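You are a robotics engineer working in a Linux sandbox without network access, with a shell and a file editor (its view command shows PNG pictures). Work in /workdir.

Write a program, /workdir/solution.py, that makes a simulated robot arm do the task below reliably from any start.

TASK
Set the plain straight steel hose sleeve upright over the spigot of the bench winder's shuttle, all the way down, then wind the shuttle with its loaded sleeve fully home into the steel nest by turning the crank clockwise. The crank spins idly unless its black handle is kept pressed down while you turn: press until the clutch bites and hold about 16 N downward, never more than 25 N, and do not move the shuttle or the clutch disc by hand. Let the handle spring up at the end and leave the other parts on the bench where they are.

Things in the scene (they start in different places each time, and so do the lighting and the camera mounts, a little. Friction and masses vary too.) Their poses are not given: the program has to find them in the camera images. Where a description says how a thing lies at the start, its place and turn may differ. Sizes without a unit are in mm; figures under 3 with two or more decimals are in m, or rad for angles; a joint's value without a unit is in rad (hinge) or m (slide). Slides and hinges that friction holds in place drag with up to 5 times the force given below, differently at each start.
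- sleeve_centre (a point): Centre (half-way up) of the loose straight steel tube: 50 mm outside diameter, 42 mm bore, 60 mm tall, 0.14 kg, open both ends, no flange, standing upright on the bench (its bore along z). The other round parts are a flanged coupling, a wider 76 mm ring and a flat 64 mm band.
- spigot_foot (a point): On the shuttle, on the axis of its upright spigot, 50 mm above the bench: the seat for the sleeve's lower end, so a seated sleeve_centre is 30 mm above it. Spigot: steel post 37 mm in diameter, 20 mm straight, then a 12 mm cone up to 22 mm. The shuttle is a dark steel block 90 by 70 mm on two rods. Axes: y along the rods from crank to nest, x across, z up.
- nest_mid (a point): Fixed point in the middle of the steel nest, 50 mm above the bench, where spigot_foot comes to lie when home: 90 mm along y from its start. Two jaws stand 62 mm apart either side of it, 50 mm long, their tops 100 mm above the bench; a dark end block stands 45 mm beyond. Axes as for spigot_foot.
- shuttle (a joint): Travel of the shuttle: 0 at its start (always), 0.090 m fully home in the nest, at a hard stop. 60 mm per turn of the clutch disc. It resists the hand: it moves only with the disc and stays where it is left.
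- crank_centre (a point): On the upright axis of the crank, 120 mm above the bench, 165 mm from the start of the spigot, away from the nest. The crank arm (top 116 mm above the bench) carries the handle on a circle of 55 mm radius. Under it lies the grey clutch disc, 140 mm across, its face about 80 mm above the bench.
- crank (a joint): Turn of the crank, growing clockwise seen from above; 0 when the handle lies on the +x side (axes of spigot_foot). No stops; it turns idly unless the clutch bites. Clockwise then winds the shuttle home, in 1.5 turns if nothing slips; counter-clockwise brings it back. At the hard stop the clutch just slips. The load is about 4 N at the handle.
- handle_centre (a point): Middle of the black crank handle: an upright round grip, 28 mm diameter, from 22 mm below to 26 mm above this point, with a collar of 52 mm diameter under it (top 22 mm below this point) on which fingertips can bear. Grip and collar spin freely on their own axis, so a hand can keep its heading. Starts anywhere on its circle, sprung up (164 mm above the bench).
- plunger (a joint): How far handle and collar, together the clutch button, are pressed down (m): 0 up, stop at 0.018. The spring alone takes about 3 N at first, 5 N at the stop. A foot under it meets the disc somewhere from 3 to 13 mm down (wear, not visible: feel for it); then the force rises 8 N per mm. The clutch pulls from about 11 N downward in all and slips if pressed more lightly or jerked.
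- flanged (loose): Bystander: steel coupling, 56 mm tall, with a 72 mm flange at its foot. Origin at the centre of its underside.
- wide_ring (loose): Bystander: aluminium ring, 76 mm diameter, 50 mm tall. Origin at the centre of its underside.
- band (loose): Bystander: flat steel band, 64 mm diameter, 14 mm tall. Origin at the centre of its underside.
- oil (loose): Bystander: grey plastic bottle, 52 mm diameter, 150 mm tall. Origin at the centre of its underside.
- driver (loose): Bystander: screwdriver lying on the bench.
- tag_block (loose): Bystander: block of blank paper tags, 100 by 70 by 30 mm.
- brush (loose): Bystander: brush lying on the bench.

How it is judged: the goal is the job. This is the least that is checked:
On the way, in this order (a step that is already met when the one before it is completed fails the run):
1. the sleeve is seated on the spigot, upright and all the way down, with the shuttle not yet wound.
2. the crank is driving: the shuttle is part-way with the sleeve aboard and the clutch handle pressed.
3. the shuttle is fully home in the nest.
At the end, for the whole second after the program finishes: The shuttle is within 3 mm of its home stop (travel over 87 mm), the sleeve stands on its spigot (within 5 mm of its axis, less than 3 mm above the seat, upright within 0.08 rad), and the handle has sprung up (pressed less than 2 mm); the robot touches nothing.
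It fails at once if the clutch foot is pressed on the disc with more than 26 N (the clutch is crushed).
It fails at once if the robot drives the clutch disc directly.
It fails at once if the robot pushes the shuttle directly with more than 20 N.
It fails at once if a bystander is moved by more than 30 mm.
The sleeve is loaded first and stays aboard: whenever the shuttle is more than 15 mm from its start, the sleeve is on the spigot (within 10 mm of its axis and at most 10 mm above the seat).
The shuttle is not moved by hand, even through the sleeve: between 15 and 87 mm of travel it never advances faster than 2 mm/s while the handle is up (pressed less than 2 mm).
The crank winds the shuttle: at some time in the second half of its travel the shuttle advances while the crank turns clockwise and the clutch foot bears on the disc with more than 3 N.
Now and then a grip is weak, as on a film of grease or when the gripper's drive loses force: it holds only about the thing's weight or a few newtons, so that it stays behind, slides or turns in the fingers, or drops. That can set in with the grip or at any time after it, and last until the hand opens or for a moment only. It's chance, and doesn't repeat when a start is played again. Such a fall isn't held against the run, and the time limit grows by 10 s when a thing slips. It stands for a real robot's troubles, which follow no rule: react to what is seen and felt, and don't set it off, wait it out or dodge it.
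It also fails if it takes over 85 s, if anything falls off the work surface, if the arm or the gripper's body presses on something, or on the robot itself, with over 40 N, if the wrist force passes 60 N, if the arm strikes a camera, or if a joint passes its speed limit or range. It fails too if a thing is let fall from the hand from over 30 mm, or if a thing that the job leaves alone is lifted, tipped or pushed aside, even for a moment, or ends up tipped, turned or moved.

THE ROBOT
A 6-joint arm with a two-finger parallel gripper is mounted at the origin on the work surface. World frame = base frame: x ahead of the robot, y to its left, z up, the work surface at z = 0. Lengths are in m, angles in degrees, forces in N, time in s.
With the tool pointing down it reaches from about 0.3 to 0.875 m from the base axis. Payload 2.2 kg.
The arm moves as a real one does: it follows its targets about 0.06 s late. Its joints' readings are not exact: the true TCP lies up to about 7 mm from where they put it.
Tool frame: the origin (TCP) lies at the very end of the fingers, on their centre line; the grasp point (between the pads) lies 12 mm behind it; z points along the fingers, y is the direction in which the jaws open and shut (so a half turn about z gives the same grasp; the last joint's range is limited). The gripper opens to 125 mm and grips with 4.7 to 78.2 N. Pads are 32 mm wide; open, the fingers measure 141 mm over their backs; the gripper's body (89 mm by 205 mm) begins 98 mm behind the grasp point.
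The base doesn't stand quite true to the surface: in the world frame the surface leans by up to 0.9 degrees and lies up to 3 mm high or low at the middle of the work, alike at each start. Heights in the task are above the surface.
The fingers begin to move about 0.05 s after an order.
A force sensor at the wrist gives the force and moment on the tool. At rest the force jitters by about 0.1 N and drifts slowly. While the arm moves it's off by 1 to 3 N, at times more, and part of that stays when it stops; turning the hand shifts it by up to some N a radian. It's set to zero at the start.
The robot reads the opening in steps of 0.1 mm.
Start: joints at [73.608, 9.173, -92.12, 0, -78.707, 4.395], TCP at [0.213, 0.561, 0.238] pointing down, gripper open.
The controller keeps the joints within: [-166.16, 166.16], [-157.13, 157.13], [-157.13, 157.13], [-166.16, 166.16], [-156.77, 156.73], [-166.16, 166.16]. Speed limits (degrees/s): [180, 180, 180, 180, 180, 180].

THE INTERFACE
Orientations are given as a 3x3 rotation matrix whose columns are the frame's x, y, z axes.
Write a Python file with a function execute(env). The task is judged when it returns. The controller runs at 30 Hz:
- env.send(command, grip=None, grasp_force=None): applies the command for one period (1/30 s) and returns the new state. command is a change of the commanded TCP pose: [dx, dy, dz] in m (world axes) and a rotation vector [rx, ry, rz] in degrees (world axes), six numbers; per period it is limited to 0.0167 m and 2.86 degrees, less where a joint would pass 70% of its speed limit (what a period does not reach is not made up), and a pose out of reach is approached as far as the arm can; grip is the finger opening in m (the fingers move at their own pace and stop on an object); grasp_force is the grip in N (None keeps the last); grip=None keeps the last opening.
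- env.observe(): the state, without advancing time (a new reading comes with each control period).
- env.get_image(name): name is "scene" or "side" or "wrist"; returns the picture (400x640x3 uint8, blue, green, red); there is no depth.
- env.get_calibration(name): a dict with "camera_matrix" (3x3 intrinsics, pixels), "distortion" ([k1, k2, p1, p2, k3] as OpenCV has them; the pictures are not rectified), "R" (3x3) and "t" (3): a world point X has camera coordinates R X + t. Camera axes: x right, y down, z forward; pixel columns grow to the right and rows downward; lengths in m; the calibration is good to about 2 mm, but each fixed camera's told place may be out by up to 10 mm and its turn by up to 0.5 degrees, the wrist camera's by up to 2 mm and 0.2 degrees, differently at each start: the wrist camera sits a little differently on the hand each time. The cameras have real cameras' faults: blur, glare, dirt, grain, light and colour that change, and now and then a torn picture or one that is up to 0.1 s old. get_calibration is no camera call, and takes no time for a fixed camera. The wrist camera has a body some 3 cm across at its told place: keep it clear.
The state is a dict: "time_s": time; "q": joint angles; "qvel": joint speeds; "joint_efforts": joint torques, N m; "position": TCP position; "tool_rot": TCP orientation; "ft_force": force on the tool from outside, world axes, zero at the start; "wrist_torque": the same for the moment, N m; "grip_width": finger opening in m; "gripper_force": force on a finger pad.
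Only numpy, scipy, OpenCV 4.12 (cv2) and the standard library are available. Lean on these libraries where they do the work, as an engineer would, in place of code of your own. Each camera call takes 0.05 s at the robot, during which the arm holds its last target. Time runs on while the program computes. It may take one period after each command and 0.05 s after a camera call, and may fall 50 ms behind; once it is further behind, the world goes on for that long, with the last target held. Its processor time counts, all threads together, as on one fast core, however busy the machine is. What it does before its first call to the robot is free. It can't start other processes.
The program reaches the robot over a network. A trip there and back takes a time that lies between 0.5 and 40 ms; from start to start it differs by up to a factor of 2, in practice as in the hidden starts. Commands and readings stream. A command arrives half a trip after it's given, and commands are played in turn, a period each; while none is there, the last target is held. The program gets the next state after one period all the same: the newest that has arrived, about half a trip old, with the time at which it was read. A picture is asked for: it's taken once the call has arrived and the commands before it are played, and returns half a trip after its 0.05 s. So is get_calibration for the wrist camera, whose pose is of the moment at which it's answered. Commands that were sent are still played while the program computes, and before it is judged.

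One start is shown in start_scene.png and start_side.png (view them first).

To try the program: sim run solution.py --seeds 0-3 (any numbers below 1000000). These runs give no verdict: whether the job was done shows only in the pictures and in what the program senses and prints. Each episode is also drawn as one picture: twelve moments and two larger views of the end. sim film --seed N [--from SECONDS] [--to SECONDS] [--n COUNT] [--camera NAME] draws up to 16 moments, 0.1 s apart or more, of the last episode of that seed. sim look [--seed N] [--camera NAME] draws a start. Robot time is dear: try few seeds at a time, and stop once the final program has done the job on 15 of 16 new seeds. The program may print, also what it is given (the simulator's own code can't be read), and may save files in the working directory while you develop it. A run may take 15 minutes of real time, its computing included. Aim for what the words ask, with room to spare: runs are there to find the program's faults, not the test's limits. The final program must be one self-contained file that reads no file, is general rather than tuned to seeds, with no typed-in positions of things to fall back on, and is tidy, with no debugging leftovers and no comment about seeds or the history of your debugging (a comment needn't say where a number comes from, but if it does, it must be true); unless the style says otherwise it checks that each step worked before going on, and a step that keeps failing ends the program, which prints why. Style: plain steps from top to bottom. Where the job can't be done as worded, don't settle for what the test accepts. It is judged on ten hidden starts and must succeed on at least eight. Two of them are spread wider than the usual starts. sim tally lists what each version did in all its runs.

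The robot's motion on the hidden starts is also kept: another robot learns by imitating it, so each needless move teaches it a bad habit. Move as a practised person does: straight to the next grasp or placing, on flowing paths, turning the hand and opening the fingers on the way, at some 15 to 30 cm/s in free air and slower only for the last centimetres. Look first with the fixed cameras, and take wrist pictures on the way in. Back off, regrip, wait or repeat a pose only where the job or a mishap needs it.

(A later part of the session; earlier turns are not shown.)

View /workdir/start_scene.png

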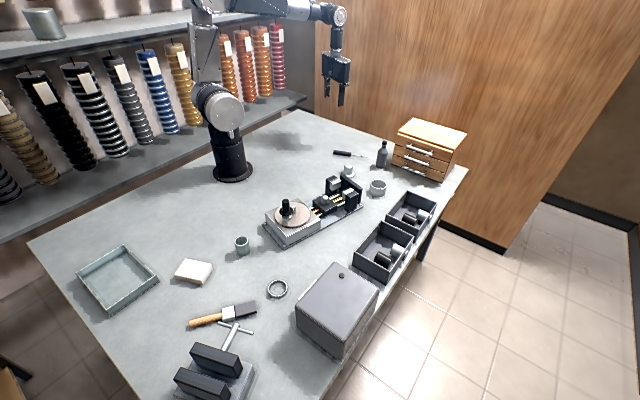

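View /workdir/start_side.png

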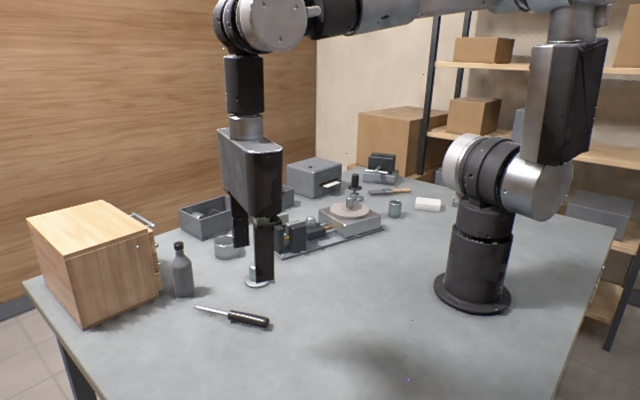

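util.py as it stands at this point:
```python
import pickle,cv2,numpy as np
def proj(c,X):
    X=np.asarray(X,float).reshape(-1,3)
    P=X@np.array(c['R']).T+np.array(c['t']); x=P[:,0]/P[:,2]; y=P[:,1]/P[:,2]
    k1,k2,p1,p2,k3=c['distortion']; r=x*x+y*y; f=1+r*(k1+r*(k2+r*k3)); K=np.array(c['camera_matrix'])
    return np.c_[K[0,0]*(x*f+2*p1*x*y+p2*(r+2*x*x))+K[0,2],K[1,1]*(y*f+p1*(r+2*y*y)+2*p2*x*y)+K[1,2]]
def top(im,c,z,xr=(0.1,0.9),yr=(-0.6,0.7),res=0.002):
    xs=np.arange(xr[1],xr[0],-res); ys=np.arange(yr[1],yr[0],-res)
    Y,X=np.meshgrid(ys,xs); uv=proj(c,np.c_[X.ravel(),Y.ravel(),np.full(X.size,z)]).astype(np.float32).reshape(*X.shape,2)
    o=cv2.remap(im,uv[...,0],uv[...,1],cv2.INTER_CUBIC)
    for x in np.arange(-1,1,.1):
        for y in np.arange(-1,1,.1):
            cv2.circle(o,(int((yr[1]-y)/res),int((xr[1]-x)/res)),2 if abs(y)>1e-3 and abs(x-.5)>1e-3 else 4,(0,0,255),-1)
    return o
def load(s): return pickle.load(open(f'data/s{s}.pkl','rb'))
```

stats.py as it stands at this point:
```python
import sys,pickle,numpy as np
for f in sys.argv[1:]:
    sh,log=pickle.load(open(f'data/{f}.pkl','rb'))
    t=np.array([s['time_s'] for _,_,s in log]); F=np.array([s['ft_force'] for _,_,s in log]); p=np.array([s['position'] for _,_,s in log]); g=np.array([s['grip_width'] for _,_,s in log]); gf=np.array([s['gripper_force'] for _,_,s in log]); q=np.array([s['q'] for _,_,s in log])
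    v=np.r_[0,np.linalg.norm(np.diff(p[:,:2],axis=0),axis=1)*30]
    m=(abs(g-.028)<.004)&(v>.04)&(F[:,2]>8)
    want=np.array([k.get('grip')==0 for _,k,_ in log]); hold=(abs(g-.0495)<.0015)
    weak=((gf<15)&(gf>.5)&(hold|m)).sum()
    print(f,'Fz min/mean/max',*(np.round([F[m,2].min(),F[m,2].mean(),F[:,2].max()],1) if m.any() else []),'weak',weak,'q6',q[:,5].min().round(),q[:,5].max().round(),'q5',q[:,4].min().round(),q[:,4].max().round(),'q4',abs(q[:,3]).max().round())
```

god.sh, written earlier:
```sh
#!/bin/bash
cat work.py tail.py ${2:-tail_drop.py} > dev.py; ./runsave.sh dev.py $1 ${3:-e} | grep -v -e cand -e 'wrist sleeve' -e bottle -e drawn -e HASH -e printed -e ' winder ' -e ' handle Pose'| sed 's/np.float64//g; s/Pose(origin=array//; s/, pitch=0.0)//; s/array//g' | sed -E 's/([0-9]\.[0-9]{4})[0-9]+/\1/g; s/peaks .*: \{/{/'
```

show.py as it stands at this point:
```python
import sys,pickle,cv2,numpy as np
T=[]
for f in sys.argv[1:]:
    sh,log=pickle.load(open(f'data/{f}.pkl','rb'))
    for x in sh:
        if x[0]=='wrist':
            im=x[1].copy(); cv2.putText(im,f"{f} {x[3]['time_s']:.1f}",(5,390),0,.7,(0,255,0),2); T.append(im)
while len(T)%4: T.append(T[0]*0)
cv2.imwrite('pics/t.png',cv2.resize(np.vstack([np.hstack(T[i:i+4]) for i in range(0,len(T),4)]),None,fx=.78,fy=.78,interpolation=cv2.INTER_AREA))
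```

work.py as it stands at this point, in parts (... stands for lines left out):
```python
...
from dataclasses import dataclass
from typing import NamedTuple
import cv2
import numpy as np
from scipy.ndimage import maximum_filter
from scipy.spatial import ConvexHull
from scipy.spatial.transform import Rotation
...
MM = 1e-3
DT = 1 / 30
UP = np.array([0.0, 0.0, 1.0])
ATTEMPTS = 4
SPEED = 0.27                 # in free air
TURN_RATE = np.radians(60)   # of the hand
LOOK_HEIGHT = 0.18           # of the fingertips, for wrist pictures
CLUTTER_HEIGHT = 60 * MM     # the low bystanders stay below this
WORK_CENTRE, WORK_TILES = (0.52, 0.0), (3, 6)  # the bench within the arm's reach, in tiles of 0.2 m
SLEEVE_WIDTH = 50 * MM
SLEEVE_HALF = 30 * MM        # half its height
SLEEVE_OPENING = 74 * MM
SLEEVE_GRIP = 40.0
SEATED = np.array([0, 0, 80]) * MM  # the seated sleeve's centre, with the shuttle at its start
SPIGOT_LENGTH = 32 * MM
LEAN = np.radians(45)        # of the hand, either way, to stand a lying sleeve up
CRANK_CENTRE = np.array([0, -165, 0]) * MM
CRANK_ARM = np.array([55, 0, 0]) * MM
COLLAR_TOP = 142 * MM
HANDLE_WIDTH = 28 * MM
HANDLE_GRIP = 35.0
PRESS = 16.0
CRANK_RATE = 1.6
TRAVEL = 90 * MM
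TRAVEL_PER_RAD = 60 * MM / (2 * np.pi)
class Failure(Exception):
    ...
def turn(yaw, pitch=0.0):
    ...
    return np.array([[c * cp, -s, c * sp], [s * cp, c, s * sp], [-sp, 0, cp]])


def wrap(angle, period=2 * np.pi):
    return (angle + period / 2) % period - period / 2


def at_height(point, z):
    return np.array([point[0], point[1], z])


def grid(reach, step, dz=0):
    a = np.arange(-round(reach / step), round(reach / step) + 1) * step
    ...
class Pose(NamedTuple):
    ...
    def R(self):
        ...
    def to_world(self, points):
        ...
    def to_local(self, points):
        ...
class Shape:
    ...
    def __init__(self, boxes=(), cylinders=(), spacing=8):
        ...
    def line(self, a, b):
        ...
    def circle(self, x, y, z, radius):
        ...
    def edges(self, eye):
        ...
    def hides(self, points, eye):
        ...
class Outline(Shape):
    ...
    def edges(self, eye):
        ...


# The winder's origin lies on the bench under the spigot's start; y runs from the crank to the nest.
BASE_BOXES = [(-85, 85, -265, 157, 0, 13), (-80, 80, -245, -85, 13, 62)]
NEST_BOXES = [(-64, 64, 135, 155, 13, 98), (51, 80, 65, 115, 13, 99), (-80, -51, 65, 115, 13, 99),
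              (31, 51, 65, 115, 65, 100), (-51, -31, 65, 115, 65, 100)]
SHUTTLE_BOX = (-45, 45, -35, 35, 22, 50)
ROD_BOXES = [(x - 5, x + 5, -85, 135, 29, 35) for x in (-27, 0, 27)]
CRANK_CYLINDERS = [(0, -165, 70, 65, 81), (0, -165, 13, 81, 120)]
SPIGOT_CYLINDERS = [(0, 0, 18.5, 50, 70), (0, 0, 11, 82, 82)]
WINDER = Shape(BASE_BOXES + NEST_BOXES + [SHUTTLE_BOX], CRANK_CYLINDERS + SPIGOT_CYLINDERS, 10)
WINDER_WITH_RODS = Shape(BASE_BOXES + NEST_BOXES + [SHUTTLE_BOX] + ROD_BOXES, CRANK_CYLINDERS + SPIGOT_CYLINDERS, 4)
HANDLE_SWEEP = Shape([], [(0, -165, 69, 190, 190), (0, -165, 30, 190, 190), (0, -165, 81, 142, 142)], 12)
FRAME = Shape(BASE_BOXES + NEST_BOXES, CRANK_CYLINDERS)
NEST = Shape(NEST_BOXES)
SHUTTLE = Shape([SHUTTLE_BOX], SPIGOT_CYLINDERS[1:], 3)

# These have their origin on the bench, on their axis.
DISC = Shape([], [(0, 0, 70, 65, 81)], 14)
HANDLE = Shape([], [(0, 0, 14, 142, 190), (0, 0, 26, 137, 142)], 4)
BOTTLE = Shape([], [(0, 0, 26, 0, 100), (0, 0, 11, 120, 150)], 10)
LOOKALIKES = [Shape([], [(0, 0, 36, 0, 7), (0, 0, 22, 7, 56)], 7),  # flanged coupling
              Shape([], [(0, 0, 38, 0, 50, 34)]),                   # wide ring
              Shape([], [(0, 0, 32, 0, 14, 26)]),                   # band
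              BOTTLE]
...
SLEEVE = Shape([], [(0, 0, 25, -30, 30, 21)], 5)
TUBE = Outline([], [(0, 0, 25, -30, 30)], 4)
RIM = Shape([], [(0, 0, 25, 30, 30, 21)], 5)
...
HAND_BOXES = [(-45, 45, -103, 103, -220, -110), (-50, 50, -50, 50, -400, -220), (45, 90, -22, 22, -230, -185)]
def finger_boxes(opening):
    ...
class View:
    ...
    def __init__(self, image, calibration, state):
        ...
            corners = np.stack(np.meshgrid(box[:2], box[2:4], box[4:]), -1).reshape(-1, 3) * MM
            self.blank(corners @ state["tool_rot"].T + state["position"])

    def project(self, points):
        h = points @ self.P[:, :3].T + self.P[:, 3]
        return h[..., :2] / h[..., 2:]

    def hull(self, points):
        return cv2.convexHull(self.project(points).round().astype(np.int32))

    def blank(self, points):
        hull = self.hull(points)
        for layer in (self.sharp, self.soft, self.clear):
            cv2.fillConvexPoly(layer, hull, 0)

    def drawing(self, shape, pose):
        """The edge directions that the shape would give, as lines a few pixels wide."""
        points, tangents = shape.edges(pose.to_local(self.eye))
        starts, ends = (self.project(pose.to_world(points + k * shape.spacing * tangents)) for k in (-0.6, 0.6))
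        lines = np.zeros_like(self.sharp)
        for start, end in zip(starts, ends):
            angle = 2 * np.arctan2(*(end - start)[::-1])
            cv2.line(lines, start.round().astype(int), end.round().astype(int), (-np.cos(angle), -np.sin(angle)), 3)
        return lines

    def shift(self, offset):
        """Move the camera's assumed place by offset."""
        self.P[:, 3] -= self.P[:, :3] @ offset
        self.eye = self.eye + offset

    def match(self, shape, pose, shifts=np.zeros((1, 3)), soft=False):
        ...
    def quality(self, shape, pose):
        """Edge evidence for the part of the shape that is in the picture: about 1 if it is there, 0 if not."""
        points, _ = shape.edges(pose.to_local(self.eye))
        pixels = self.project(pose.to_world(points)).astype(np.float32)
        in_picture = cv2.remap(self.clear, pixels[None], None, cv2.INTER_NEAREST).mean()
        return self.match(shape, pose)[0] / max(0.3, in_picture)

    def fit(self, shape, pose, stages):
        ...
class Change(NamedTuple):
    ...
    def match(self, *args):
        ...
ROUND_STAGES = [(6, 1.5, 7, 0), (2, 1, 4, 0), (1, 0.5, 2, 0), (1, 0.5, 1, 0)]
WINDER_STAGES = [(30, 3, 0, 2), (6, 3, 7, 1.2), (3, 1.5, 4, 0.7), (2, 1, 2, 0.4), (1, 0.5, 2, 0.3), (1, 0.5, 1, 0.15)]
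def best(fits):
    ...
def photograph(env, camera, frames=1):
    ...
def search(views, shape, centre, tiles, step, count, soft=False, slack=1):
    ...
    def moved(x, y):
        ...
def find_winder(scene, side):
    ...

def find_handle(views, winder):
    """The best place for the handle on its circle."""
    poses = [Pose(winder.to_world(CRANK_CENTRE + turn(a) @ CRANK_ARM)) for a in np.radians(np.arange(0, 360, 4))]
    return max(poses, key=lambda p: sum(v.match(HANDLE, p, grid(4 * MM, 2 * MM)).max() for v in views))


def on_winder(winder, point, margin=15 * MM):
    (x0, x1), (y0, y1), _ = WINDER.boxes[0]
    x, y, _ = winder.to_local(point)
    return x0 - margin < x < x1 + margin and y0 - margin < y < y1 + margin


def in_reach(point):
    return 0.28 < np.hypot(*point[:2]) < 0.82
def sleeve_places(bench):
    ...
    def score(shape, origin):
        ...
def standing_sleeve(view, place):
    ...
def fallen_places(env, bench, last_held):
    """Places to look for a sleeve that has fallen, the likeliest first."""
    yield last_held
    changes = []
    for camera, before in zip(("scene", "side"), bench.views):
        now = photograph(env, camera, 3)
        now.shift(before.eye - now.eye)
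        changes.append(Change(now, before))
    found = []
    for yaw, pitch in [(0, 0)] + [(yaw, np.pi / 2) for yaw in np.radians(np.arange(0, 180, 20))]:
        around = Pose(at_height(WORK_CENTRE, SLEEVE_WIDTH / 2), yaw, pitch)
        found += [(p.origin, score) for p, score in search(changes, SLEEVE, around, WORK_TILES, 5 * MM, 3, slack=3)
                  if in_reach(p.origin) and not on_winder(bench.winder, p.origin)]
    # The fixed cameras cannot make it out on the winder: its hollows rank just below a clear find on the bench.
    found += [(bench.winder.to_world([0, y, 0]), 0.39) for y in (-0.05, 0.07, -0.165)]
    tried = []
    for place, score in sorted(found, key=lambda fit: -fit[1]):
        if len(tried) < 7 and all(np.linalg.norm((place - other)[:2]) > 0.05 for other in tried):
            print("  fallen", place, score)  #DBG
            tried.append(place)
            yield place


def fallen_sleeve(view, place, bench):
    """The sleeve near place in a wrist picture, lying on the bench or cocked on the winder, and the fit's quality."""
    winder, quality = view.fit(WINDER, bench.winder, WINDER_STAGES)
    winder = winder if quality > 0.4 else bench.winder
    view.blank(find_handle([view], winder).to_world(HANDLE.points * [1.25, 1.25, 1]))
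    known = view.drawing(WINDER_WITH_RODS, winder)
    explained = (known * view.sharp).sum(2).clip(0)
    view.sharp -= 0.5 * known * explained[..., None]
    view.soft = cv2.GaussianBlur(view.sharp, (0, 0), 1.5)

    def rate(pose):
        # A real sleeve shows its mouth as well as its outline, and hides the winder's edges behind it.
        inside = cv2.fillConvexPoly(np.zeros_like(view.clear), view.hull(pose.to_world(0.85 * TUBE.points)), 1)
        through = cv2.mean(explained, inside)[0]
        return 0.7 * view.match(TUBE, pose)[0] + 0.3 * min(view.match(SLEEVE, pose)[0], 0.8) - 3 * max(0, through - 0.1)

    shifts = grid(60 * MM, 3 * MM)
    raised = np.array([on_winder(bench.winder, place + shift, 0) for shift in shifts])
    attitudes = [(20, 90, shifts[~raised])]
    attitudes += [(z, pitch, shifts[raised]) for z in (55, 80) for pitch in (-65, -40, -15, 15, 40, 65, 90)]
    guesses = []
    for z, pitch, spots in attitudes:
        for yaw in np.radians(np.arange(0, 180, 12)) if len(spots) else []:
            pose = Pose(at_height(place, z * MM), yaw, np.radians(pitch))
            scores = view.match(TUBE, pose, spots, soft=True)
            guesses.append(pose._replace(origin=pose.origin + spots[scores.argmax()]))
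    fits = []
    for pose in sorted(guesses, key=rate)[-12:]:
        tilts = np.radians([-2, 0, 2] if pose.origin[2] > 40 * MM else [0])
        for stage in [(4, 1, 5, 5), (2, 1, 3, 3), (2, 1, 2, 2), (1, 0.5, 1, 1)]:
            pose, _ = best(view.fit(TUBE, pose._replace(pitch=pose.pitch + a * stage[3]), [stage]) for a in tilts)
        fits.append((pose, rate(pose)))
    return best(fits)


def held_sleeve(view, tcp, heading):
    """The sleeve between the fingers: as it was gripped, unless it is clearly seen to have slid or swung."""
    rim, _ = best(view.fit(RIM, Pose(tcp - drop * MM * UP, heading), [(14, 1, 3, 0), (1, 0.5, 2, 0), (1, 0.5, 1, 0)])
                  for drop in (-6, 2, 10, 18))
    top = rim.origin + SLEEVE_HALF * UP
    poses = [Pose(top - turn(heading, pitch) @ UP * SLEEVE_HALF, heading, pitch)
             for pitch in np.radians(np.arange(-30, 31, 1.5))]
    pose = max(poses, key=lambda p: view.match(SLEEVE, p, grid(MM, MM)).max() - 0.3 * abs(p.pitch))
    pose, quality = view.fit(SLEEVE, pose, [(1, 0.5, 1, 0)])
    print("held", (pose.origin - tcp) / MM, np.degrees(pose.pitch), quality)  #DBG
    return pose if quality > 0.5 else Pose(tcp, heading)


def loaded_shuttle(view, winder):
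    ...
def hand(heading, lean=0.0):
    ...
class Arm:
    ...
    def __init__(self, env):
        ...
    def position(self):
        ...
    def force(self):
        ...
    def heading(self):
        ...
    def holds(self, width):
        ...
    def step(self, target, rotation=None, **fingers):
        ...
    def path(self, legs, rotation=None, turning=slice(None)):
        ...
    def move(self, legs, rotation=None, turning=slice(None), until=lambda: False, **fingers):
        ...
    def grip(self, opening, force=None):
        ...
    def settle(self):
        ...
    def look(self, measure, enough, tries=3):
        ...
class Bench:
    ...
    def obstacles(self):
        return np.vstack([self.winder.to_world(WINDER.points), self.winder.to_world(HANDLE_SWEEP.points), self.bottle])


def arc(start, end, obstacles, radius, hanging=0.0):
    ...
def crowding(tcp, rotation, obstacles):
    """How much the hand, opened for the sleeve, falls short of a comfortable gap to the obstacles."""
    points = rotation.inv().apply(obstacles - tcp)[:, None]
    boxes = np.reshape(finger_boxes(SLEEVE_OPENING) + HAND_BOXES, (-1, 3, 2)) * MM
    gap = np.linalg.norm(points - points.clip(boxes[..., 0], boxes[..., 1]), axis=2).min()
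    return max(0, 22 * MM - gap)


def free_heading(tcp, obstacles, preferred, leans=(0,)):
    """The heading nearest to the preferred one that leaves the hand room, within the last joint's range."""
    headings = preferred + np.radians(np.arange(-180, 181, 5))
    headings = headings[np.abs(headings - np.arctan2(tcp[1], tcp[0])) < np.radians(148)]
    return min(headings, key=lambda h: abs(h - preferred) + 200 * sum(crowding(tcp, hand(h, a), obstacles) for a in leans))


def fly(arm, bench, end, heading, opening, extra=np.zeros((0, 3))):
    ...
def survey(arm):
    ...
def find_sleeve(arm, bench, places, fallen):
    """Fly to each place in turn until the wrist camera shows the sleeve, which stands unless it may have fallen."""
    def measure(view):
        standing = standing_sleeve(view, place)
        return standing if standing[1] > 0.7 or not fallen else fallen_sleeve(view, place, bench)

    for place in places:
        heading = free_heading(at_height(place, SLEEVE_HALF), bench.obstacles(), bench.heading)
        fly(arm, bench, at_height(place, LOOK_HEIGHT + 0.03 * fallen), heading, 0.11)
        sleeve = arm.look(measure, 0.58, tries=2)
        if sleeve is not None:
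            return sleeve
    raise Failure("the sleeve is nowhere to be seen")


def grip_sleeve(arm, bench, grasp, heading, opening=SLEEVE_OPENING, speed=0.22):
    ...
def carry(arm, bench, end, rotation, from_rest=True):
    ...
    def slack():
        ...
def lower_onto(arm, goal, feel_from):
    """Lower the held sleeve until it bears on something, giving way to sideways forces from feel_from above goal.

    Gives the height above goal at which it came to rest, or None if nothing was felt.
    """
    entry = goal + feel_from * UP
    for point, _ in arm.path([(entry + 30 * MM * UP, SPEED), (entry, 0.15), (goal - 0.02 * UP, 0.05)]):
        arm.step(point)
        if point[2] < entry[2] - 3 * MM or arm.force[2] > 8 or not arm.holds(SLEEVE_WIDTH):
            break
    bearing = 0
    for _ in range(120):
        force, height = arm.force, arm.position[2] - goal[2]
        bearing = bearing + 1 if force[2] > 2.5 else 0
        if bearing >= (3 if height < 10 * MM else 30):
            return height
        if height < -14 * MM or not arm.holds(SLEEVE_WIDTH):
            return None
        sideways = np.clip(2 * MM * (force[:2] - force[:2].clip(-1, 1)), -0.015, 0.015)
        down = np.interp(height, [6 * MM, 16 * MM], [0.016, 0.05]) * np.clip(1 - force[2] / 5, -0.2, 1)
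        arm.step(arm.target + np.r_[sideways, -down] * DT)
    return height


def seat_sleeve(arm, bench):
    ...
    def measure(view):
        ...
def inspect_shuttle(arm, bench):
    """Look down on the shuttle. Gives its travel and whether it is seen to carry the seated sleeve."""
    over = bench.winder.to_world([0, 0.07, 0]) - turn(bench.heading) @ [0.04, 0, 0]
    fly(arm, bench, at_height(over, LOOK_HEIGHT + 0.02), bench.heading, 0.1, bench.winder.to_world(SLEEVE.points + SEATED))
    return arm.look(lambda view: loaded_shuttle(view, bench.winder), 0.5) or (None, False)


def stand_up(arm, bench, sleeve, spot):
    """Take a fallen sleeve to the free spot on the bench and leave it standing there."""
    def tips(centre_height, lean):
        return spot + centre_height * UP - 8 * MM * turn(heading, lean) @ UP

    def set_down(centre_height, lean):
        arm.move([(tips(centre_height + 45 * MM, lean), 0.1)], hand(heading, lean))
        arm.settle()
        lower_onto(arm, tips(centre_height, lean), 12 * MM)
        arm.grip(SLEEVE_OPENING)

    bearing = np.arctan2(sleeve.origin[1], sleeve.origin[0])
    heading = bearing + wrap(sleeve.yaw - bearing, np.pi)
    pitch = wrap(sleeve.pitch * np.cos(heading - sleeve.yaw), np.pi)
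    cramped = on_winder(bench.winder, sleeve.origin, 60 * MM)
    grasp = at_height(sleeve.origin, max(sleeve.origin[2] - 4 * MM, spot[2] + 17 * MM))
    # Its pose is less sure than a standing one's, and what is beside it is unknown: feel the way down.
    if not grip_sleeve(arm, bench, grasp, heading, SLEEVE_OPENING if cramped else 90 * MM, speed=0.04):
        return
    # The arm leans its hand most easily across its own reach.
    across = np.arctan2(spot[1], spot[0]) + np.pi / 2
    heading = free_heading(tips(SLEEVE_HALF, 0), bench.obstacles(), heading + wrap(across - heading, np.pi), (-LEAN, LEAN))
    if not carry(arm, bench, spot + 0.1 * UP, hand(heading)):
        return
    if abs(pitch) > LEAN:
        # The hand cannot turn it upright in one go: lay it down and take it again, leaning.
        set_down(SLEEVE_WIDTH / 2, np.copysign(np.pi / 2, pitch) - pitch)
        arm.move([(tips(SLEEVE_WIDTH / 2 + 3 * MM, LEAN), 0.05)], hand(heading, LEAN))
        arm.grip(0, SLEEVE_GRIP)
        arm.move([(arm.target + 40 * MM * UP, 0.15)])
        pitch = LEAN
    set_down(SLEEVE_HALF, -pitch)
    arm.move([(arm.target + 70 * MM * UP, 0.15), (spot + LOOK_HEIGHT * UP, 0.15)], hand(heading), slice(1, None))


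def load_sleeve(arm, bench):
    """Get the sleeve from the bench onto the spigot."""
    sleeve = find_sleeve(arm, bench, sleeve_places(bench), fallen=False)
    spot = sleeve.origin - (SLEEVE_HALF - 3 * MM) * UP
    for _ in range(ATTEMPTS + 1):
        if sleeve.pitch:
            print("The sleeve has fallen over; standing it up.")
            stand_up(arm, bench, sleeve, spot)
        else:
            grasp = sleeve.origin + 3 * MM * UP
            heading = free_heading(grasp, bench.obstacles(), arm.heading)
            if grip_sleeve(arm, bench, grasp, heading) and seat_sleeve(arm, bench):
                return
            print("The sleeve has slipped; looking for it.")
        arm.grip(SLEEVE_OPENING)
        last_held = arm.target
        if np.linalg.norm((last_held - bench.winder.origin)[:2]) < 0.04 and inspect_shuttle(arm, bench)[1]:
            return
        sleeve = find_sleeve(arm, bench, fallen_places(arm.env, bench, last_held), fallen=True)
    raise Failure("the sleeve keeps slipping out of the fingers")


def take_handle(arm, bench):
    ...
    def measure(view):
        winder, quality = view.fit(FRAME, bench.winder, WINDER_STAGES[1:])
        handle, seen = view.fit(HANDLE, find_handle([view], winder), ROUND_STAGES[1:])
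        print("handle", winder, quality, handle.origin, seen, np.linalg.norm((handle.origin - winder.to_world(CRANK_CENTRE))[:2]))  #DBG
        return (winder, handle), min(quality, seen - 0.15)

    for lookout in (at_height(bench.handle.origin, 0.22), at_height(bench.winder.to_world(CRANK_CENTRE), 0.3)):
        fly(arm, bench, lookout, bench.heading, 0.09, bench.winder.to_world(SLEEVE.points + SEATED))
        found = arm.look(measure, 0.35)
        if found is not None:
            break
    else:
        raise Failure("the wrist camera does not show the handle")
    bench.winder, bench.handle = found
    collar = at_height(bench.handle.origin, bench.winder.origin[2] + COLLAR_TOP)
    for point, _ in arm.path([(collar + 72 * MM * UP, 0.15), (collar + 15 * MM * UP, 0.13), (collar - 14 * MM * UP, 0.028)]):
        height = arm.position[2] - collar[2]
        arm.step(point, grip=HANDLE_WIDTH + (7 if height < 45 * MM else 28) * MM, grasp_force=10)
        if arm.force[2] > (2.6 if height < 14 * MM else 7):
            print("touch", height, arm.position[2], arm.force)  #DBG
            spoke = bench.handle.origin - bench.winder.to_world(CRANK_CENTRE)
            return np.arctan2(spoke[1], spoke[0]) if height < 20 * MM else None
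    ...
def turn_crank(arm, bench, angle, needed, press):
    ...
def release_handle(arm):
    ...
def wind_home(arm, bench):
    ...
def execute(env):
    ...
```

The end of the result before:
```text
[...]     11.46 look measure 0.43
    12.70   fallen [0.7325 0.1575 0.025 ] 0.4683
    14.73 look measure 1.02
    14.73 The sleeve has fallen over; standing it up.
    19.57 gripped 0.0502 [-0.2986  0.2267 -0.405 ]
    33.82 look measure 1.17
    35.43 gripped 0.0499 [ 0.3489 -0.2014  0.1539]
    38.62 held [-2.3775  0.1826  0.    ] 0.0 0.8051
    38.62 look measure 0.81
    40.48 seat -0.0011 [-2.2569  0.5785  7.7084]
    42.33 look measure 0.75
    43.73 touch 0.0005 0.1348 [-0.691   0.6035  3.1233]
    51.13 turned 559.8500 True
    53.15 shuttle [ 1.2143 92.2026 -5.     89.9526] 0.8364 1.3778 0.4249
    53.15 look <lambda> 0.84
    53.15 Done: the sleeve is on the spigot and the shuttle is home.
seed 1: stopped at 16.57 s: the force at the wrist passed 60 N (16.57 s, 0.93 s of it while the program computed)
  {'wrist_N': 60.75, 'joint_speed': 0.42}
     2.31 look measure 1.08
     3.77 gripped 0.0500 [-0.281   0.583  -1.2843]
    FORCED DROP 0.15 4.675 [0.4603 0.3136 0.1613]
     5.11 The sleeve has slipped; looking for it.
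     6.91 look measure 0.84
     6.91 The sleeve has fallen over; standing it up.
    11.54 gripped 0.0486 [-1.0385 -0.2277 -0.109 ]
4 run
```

```bash
cd /workdir; python3 - <<'E'
import pickle,cv2,numpy as np
T=[]
for s,ts in {9:[10,24,43,51,59.5],11:[11,17.5,21,24.5,29.8],1:[2,6.5]}.items():
    try: sh,log=pickle.load(open(f'data/e{s}.pkl','rb'))
    except Exception as e: print(e); continue
    W=[x for x in sh if x[0]=='wrist']
    for t in ts:
        w=min(W,key=lambda x:abs(x[3]['time_s']-t)); im=w[1].copy(); cv2.putText(im,f"{s} {t}",(125,330),0,.7,(0,255,0),2); T.append(im[:340,120:520])
while len(T)%5: T.append(T[0]*0)
cv2.imwrite('pics/t.png',np.vstack([np.hstack(T[i:i+5]) for i in range(0,len(T),5)]))
E
sim film --seed 1 --from 11 --to 16.6 --n 12 --camera side
```

View /workdir/pics/t.png

```text
[Errno 2] No such file or directory: 'data/e1.pkl'
picture: /workdir/pics/part_0_1.png
```

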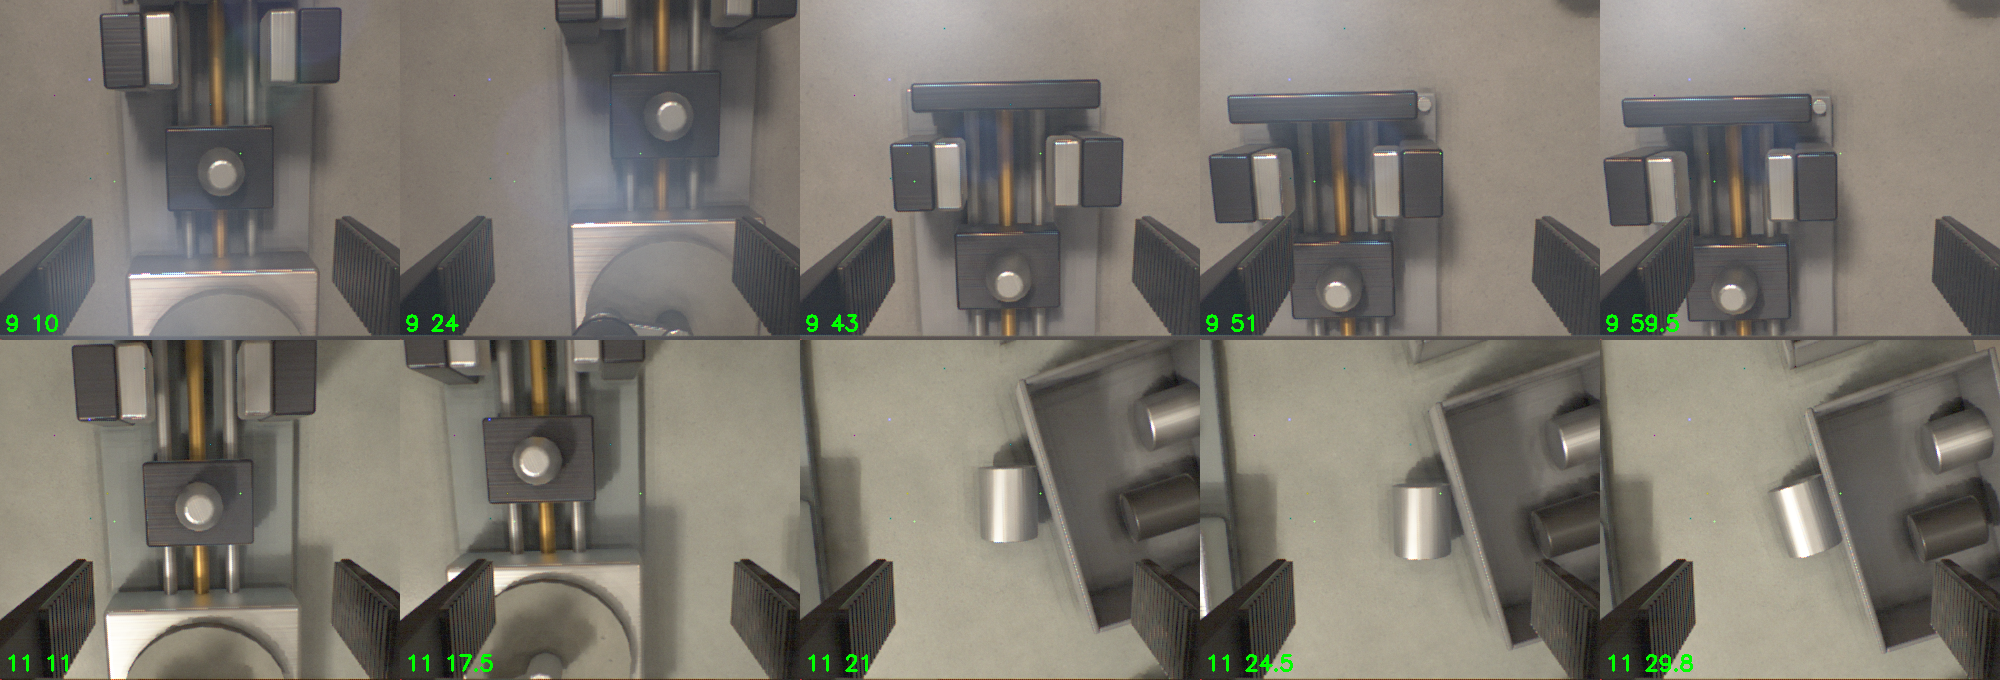

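View /workdir/pics/part_0_1.png

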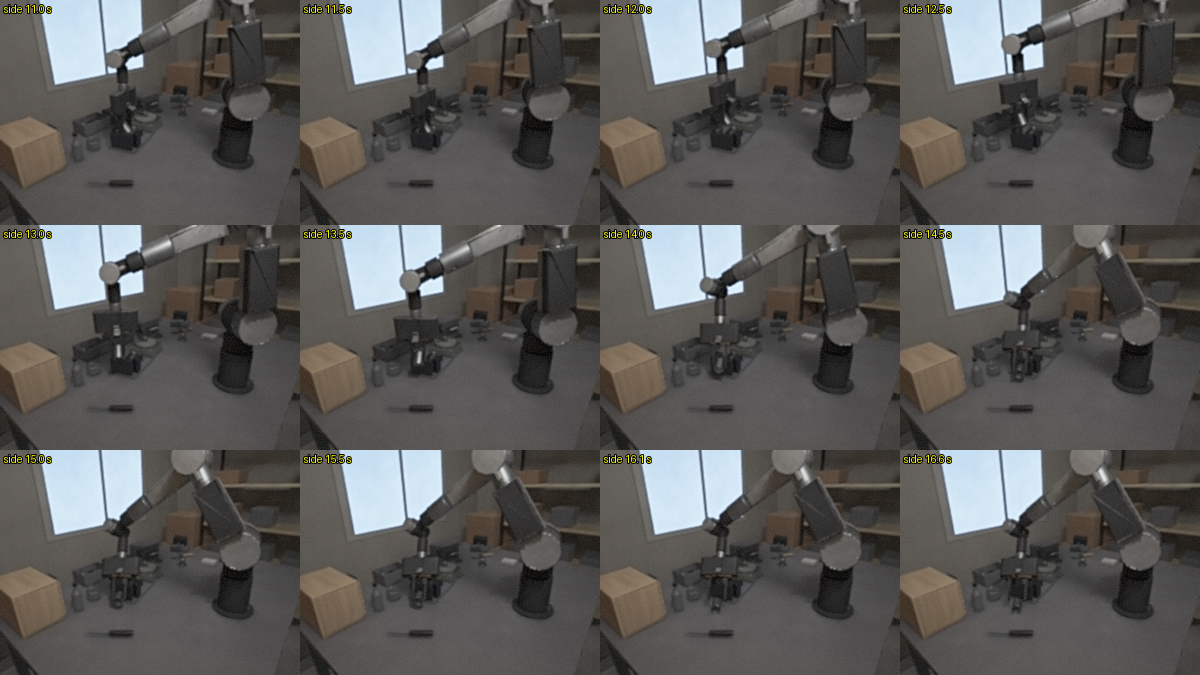

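```bash
cd /workdir; python3 - <<'E'
s=open('work.py').read()
def rep(a,b):
    global s
    assert s.count(a)==1,(s.count(a),a); s=s.replace(a,b)
def block(start,end,new):
    global s
    a=s.index(start); b=s.index(end,a); s=s[:a]+new+s[b:]
block("    def drawing(","    def shift(","")
rep('''    def hull(self, points):
        return cv2.convexHull(self.project(points).round().astype(np.int32))

''','''    def sample(self, layer, points):
        return cv2.remap(layer, self.project(points).astype(np.float32)[None], None, cv2.INTER_NEAREST)[0]

''')
rep("hull = self.hull(points)","hull = cv2.convexHull(self.project(points).round().astype(np.int32))")
rep('''        pixels = self.project(pose.to_world(points)).astype(np.float32)
        in_picture = cv2.remap(self.clear, pixels[None], None, cv2.INTER_NEAREST).mean()
        return self.match(shape, pose)[0] / max(0.3, in_picture)
''','''        return self.match(shape, pose)[0] / max(0.3, self.sample(self.clear, pose.to_world(points)).mean())
''')
block("WINDER_WITH_RODS =","HANDLE_SWEEP","")
block("ROD_BOXES =","CRANK_CYL","")
rep('''def on_winder(winder, point, margin=15 * MM):
    (x0, x1), (y0, y1), _ = WINDER.boxes[0]
''','''def on_winder(winder, point):
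    (x0, x1), (y0, y1), _ = WINDER.boxes[0] + [-15 * MM, 15 * MM]
''')
rep("return x0 - margin < x < x1 + margin and y0 - margin < y < y1 + margin","return x0 < x < x1 and y0 < y < y1")
block("    # The fixed cameras cannot make","    tried = []","")
rep("if len(tried) < 7 and","if len(tried) < 4 and")
block("def fallen_sleeve","def held_sleeve",'''def lying_sleeve(view, place, winder):
    """The sleeve lying on the bench near place in a wrist picture, and the quality of the fit."""
    fits = [(None, 0)]
    shifts = grid(51 * MM, 3 * MM)
    for yaw in np.radians(np.arange(0, 180, 10)):
        pose = Pose(at_height(place, SLEEVE_WIDTH / 2 - 5 * MM), yaw, np.pi / 2)
        pose = pose._replace(origin=pose.origin + shifts[view.match(TUBE, pose, shifts, soft=True).argmax()])
        pose, _ = view.fit(TUBE, pose, [(4, 1, 5, 4), (2, 1, 3, 2), (1, 0.5, 1, 1)])
        if not on_winder(winder, pose.origin):
            fits.append((pose, view.match(TUBE, pose)[0]))
    return best(fits)


''')
rep("else fallen_sleeve(view, place, bench)","else lying_sleeve(view, place, bench.winder)")
rep("arm.look(measure, 0.58, tries=2)","arm.look(measure, 0.6, tries=2)")
rep('raise Failure("the sleeve is nowhere to be seen")','raise Failure("the sleeve is not to be seen anywhere on the open bench")')
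block("def free_heading","def fly",'''def free_heading(tcp, obstacles, preferred):
    """The heading nearest to the preferred one that leaves the hand room, within the last joint's range."""
    headings = preferred + np.radians(np.arange(-180, 181, 5))
    headings = headings[np.abs(headings - bearing(tcp)) < np.radians(148)]
    return min(headings, key=lambda h: abs(h - preferred) + 200 * crowding(tcp, hand(h), obstacles))


def open_spot(bench, near):
    """A spot that the scene camera shows bare, with room to lean the hand both ways across the arm's reach."""
    scene, obstacles = bench.views[0], bench.obstacles()

    def cost(spot):
        clutter = np.linalg.norm(scene.sample(scene.soft, spot + grid(0.07, 0.01)), axis=1).mean()
        leaning = [hand(bearing(spot) + side * np.pi / 2, LEAN) for side in (-1, 1)]
        squeeze = sum(crowding(spot + 15 * MM * UP, rotation, obstacles) for rotation in leaning)
        return 10 * clutter + 200 * squeeze + np.linalg.norm(spot - near)

    return min((turn(a) @ [r, 0, 0] for a in np.radians(np.arange(-50, 51, 5)) for r in (0.38, 0.43, 0.48, 0.53)), key=cost)


''')
rep('''def at_height(''','''def bearing(vector):
    return np.arctan2(vector[1], vector[0])


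def at_height(''')
rep('''            spoke = bench.handle.origin - bench.winder.to_world(CRANK_CENTRE)
            return np.arctan2(spoke[1], spoke[0]) if height < 20 * MM else None''','''            return bearing(bench.handle.origin - bench.winder.to_world(CRANK_CENTRE)) if height < 20 * MM else None''')
rep('''    bearing = 0
''','''    firm = 0
''')
rep('''        bearing = bearing + 1 if force[2] > 2.5 else 0
        if bearing >=''','''        firm = firm + 1 if force[2] > 2.5 else 0
        if firm >=''')
block("def stand_up","def load_sleeve",'''def stand_up(arm, bench, sleeve, surface):
    """Lay the lying sleeve on an open spot, take it again with the hand leaning one way, and lean it the other way."""
    spot = at_height(open_spot(bench, sleeve.origin), surface)
    print("spot", spot)  #DBG

    def tips(centre_height, lean):
        return spot + centre_height * UP - 8 * MM * turn(heading, lean) @ UP

    def set_down(centre_height, lean):
        arm.move([(tips(centre_height + 45 * MM, lean), 0.15)], hand(heading, lean))
        arm.settle()
        lower_onto(arm, tips(centre_height, lean), 12 * MM)
        arm.grip(SLEEVE_OPENING)

    heading = bearing(sleeve.origin) + wrap(sleeve.yaw - bearing(sleeve.origin), np.pi)
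    grasp = at_height(sleeve.origin, surface + SLEEVE_WIDTH / 2 - 8 * MM)
    opening = SLEEVE_OPENING if crowding(grasp, hand(heading), bench.obstacles()) else 84 * MM
    # It may have rolled up against something, so the fingers feel their way down.
    if not grip_sleeve(arm, bench, grasp, heading, opening, speed=0.05):
        return
    heading = bearing(spot) + np.copysign(np.pi / 2, heading - bearing(spot))
    if not carry(arm, bench, spot + 0.1 * UP, hand(heading)):
        return
    set_down(SLEEVE_WIDTH / 2, 0)
    arm.move([(tips(SLEEVE_WIDTH / 2 + 3 * MM, LEAN), 0.05)], hand(heading, LEAN))
    arm.grip(0, SLEEVE_GRIP)
    arm.move([(arm.target + 40 * MM * UP, 0.15)])
    set_down(SLEEVE_HALF, -LEAN)
    arm.move([(arm.target + 70 * MM * UP, 0.15), (spot + LOOK_HEIGHT * UP, 0.15)], hand(heading), slice(1, None))


''')
rep("spot = sleeve.origin - (SLEEVE_HALF - 3 * MM) * UP","surface = sleeve.origin[2] - SLEEVE_HALF + 3 * MM")
rep("stand_up(arm, bench, sleeve, spot)","stand_up(arm, bench, sleeve, surface)")
open('work.py','w').write(s)
E
cat > t7.py <<'E'
import work as S, numpy as np, time,cv2
from util import load
from types import SimpleNamespace as N
S.print=lambda *a:None
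T=[]
for s in range(0,16,2):
    d=load(s); env=N(get_image=lambda n:d[n][0],get_calibration=lambda n:d[n][1],observe=lambda:d['state'])
    b=S.survey(S.Arm(env)); im=d['scene'][0].copy()
    for near in ([.5,-.35,0],[.7,0,0],[.45,.4,0]):
        t=time.process_time(); p=S.open_spot(b,np.array(near)); cv2.circle(im,b.views[0].project(p).astype(int),6,(0,0,255),1)
    T.append(cv2.resize(im[120:330,170:470],None,fx=1.6,fy=1.6))
print(time.process_time()-t)
cv2.imwrite('pics/t.png',np.vstack([np.hstack(T[i:i+4]) for i in (0,4)]))
E
python3 t7.py
cat > tail_weak.py <<'E'

_Rec=Rec
class Rec(_Rec):
    t0=None; over=False
    def send(s,c,**k):
        st=s.e.observe(); mode=int(hashlib.md5(s.shots[0][1].tobytes()).hexdigest()[:6],16)
        mode={0x89b0cc:'none',0xc03ad5:'drop',0x9a4c28:'handle_weak',0x8f678b:'handle_open',0x474ec9:'slide'}.get(mode,'drop')
        w=st['grip_width']; t=st['time_s']
        onh=abs(w-.028)<.003 and st['ft_force'][2]>12; ons=abs(w-.05)<.003 and st['gripper_force']>20
        if s.t0 is None and (onh if mode.startswith('handle') else ons): s.t0=t; builtins.print('MODE',mode,t)
        if s.t0 is not None and not s.over:
            a=t-s.t0
            if mode=='handle_weak' and a>1.5:
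                if k.get('grip')==0: k=dict(grip=.0295,grasp_force=4.7)
                elif (k.get('grip') or 0)>.035: s.over=True
            if mode=='handle_open' and a>2.5:
                if k.get('grip')==0: k=dict(grip=.06)
                else: s.over=True
            if mode=='slide' and a>1.2:
                s.n=getattr(s,'n',0)+1
                k=dict(grip=.0515 if s.n<2 else 0); s.over=s.n>=2
            if mode=='drop' and a>.62:
                s.n=getattr(s,'n',0)+1
                k=dict(grip=.053 if s.n<6 else 0); s.over=s.n>=7
        return _Rec.send(s,c,**k)
E
./god.sh 1,2,3,4 tail_weak.py w; python3 stats.py w1 w2 w3 w4
```

View /workdir/pics/t.png

```text
0.12296706500000099
seed 1: ran (44.87 s, 1.38 s of it while the program computed)
  {'wrist_N': 21.06, 'joint_speed': 0.55}
     2.33 look measure 1.08
    MODE drop 3.8167
     3.85 gripped 0.0500 [-0.1554  0.7319 -1.3469]
     4.88 The sleeve has slipped; looking for it.
     6.86 look measure 0.0
     7.15 look measure 0.0
     8.29   fallen [0.3725 0.3725 0.025 ] 0.5319
     9.86 look measure 1.14
     9.86 The sleeve has fallen over; standing it up.
     9.86 spot [ 0.38   0.    -0.011]
    14.26 gripped 0.0502 [-0.8312 -0.3047  0.0512]
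    25.70 look measure 1.2
    27.32 gripped 0.0499 [0.3396 0.3717 0.2259]
    29.06 held [-1.8693 -1.3285  1.    ] 0.0 0.8968
    29.06 look measure 0.89
    30.99 seat -0.0004 [-1.7022 -0.0589  8.1047]
    32.93 look measure 0.77
    34.23 touch 0.0033 0.1345 [-0.1406  0.2525  2.6097]
    41.63 turned 559.8500 True
    43.51 shuttle [ 1.0543 91.1699 -3.     90.1699] 0.9365 1.3956 0.4882
    43.51 look <lambda> 0.94
    43.51 Done: the sleeve is on the spigot and the shuttle is home.
seed 2: ran (31.47 s, 0.32 s of it while the program computed)
  {'wrist_N': 21.55, 'joint_speed': 0.25}
     4.50 look measure 0.99
     6.02 gripped 0.0500 [0.071  0.2151 0.3288]
     8.93 held [ 0.1418 -0.7952  0.    ] 0.0 0.8681
     8.93 look measure 0.81
    10.70 seat 0.0011 [-1.728   0.5867  7.4408]
    12.32 look measure 0.85
    13.52 touch 0.0066 0.1348 [-0.3849  0.6346  2.6163]
    MODE handle_weak 14.4167
    18.88 The handle slipped or stuck; letting go of it.
    18.88 turned 363.6053 False
    20.57 shuttle [ 1.6616 48.7463 -4.     47.4963] 0.8928 1.2641 0.5913
    20.57 look <lambda> 0.89
    20.57 The shuttle is only at 47 mm; winding on.
    21.73 look measure 0.81
    23.16 touch 0.0068 0.1358 [-0.1286  0.4685  2.9582]
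    27.96 turned 277.3717 True
    30.17 shuttle [ 1.0783 92.169  -5.     89.669 ] 0.8950 1.1936 0.3970
    30.17 look <lambda> 0.9
    30.17 Done: the sleeve is on the spigot and the shuttle is home.
seed 3: ran (33.49 s, 0.26 s of it while the program computed)
  {'wrist_N': 20.4, 'joint_speed': 0.29}
     4.38 look measure 1.03
     5.87 gripped 0.0500 [ 0.5846  0.2303 -0.1964]
     6.43 The sleeve has slipped; looking for it.
     7.77 look measure 1.09
     9.30 gripped 0.0485 [ 0.1679 -0.398  -1.2152]
    12.00 held [-0.3491 -0.6107 -5.    ] 0.0 1.0243
    12.00 look measure 0.83
    13.93 seat -0.0006 [-1.6336 -0.0785  7.686 ]
    16.07 look measure 0.63
    17.44 touch 0.0024 0.1356 [-0.0478  0.2358  3.2095]
    MODE handle_open 18.1417
    20.84 The handle slipped or stuck; letting go of it.
    20.84 turned 216.6417 False
    22.71 shuttle [ 0.9982 33.4407  0.     32.1907] 0.9025 1.2461 0.8052
    22.71 look <lambda> 0.9
    22.71 The shuttle is only at 32 mm; winding on.
    23.81 look measure 0.86
    25.07 touch 0.0045 0.1348 [-0.6493  0.1042  3.2886]
    30.41 turned 365.1287 True
    32.17 shuttle [ 0.9983 91.4416  0.     89.9416] 0.9116 1.2395 0.5417
    32.17 look <lambda> 0.91
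    32.17 Done: the sleeve is on the spigot and the shuttle is home.
seed 4: ran (21.1 s, 0.27 s of it while the program computed)
  {'wrist_N': 20.52, 'joint_speed': 0.17}
     2.34 look measure 0.87
    MODE slide 3.7417
     3.77 gripped 0.0489 [-0.0524  0.2017 -0.5526]
     5.67 held [ -1.   -1.5 -10. ] 0.0 0.6020
     5.67 look measure 0.86
     7.49 seat 0.0007 [-1.7217  0.0017  7.4123]
     9.43 look measure 0.8
    10.66 touch 0.0063 0.1346 [-0.9708 -0.0658  2.9114]
    17.96 turned 561.8363 True
    19.79 shuttle [ 0.4861 92.1171  0.     89.8671] 0.9644 1.2099 0.4959
    19.79 look <lambda> 0.96
    19.79 Done: the sleeve is on the spigot and the shuttle is home.
4 run
w1 Fz min/mean/max 14.6 16.4 21.3 weak 3 q6 -143.0 48.0 q5 -80.0 -51.0 q4 39.0
w2 Fz min/mean/max 10.2 16.9 21.1 weak 86 q6 -106.0 4.0 q5 -81.0 -55.0 q4 1.0
w3 Fz min/mean/max 11.5 15.9 19.0 weak 5 q6 -122.0 4.0 q5 -82.0 -54.0 q4 0.0
w4 Fz min/mean/max 13.8 16.6 18.2 weak 0 q6 -79.0 4.0 q5 -79.0 -57.0 q4 0.0
```

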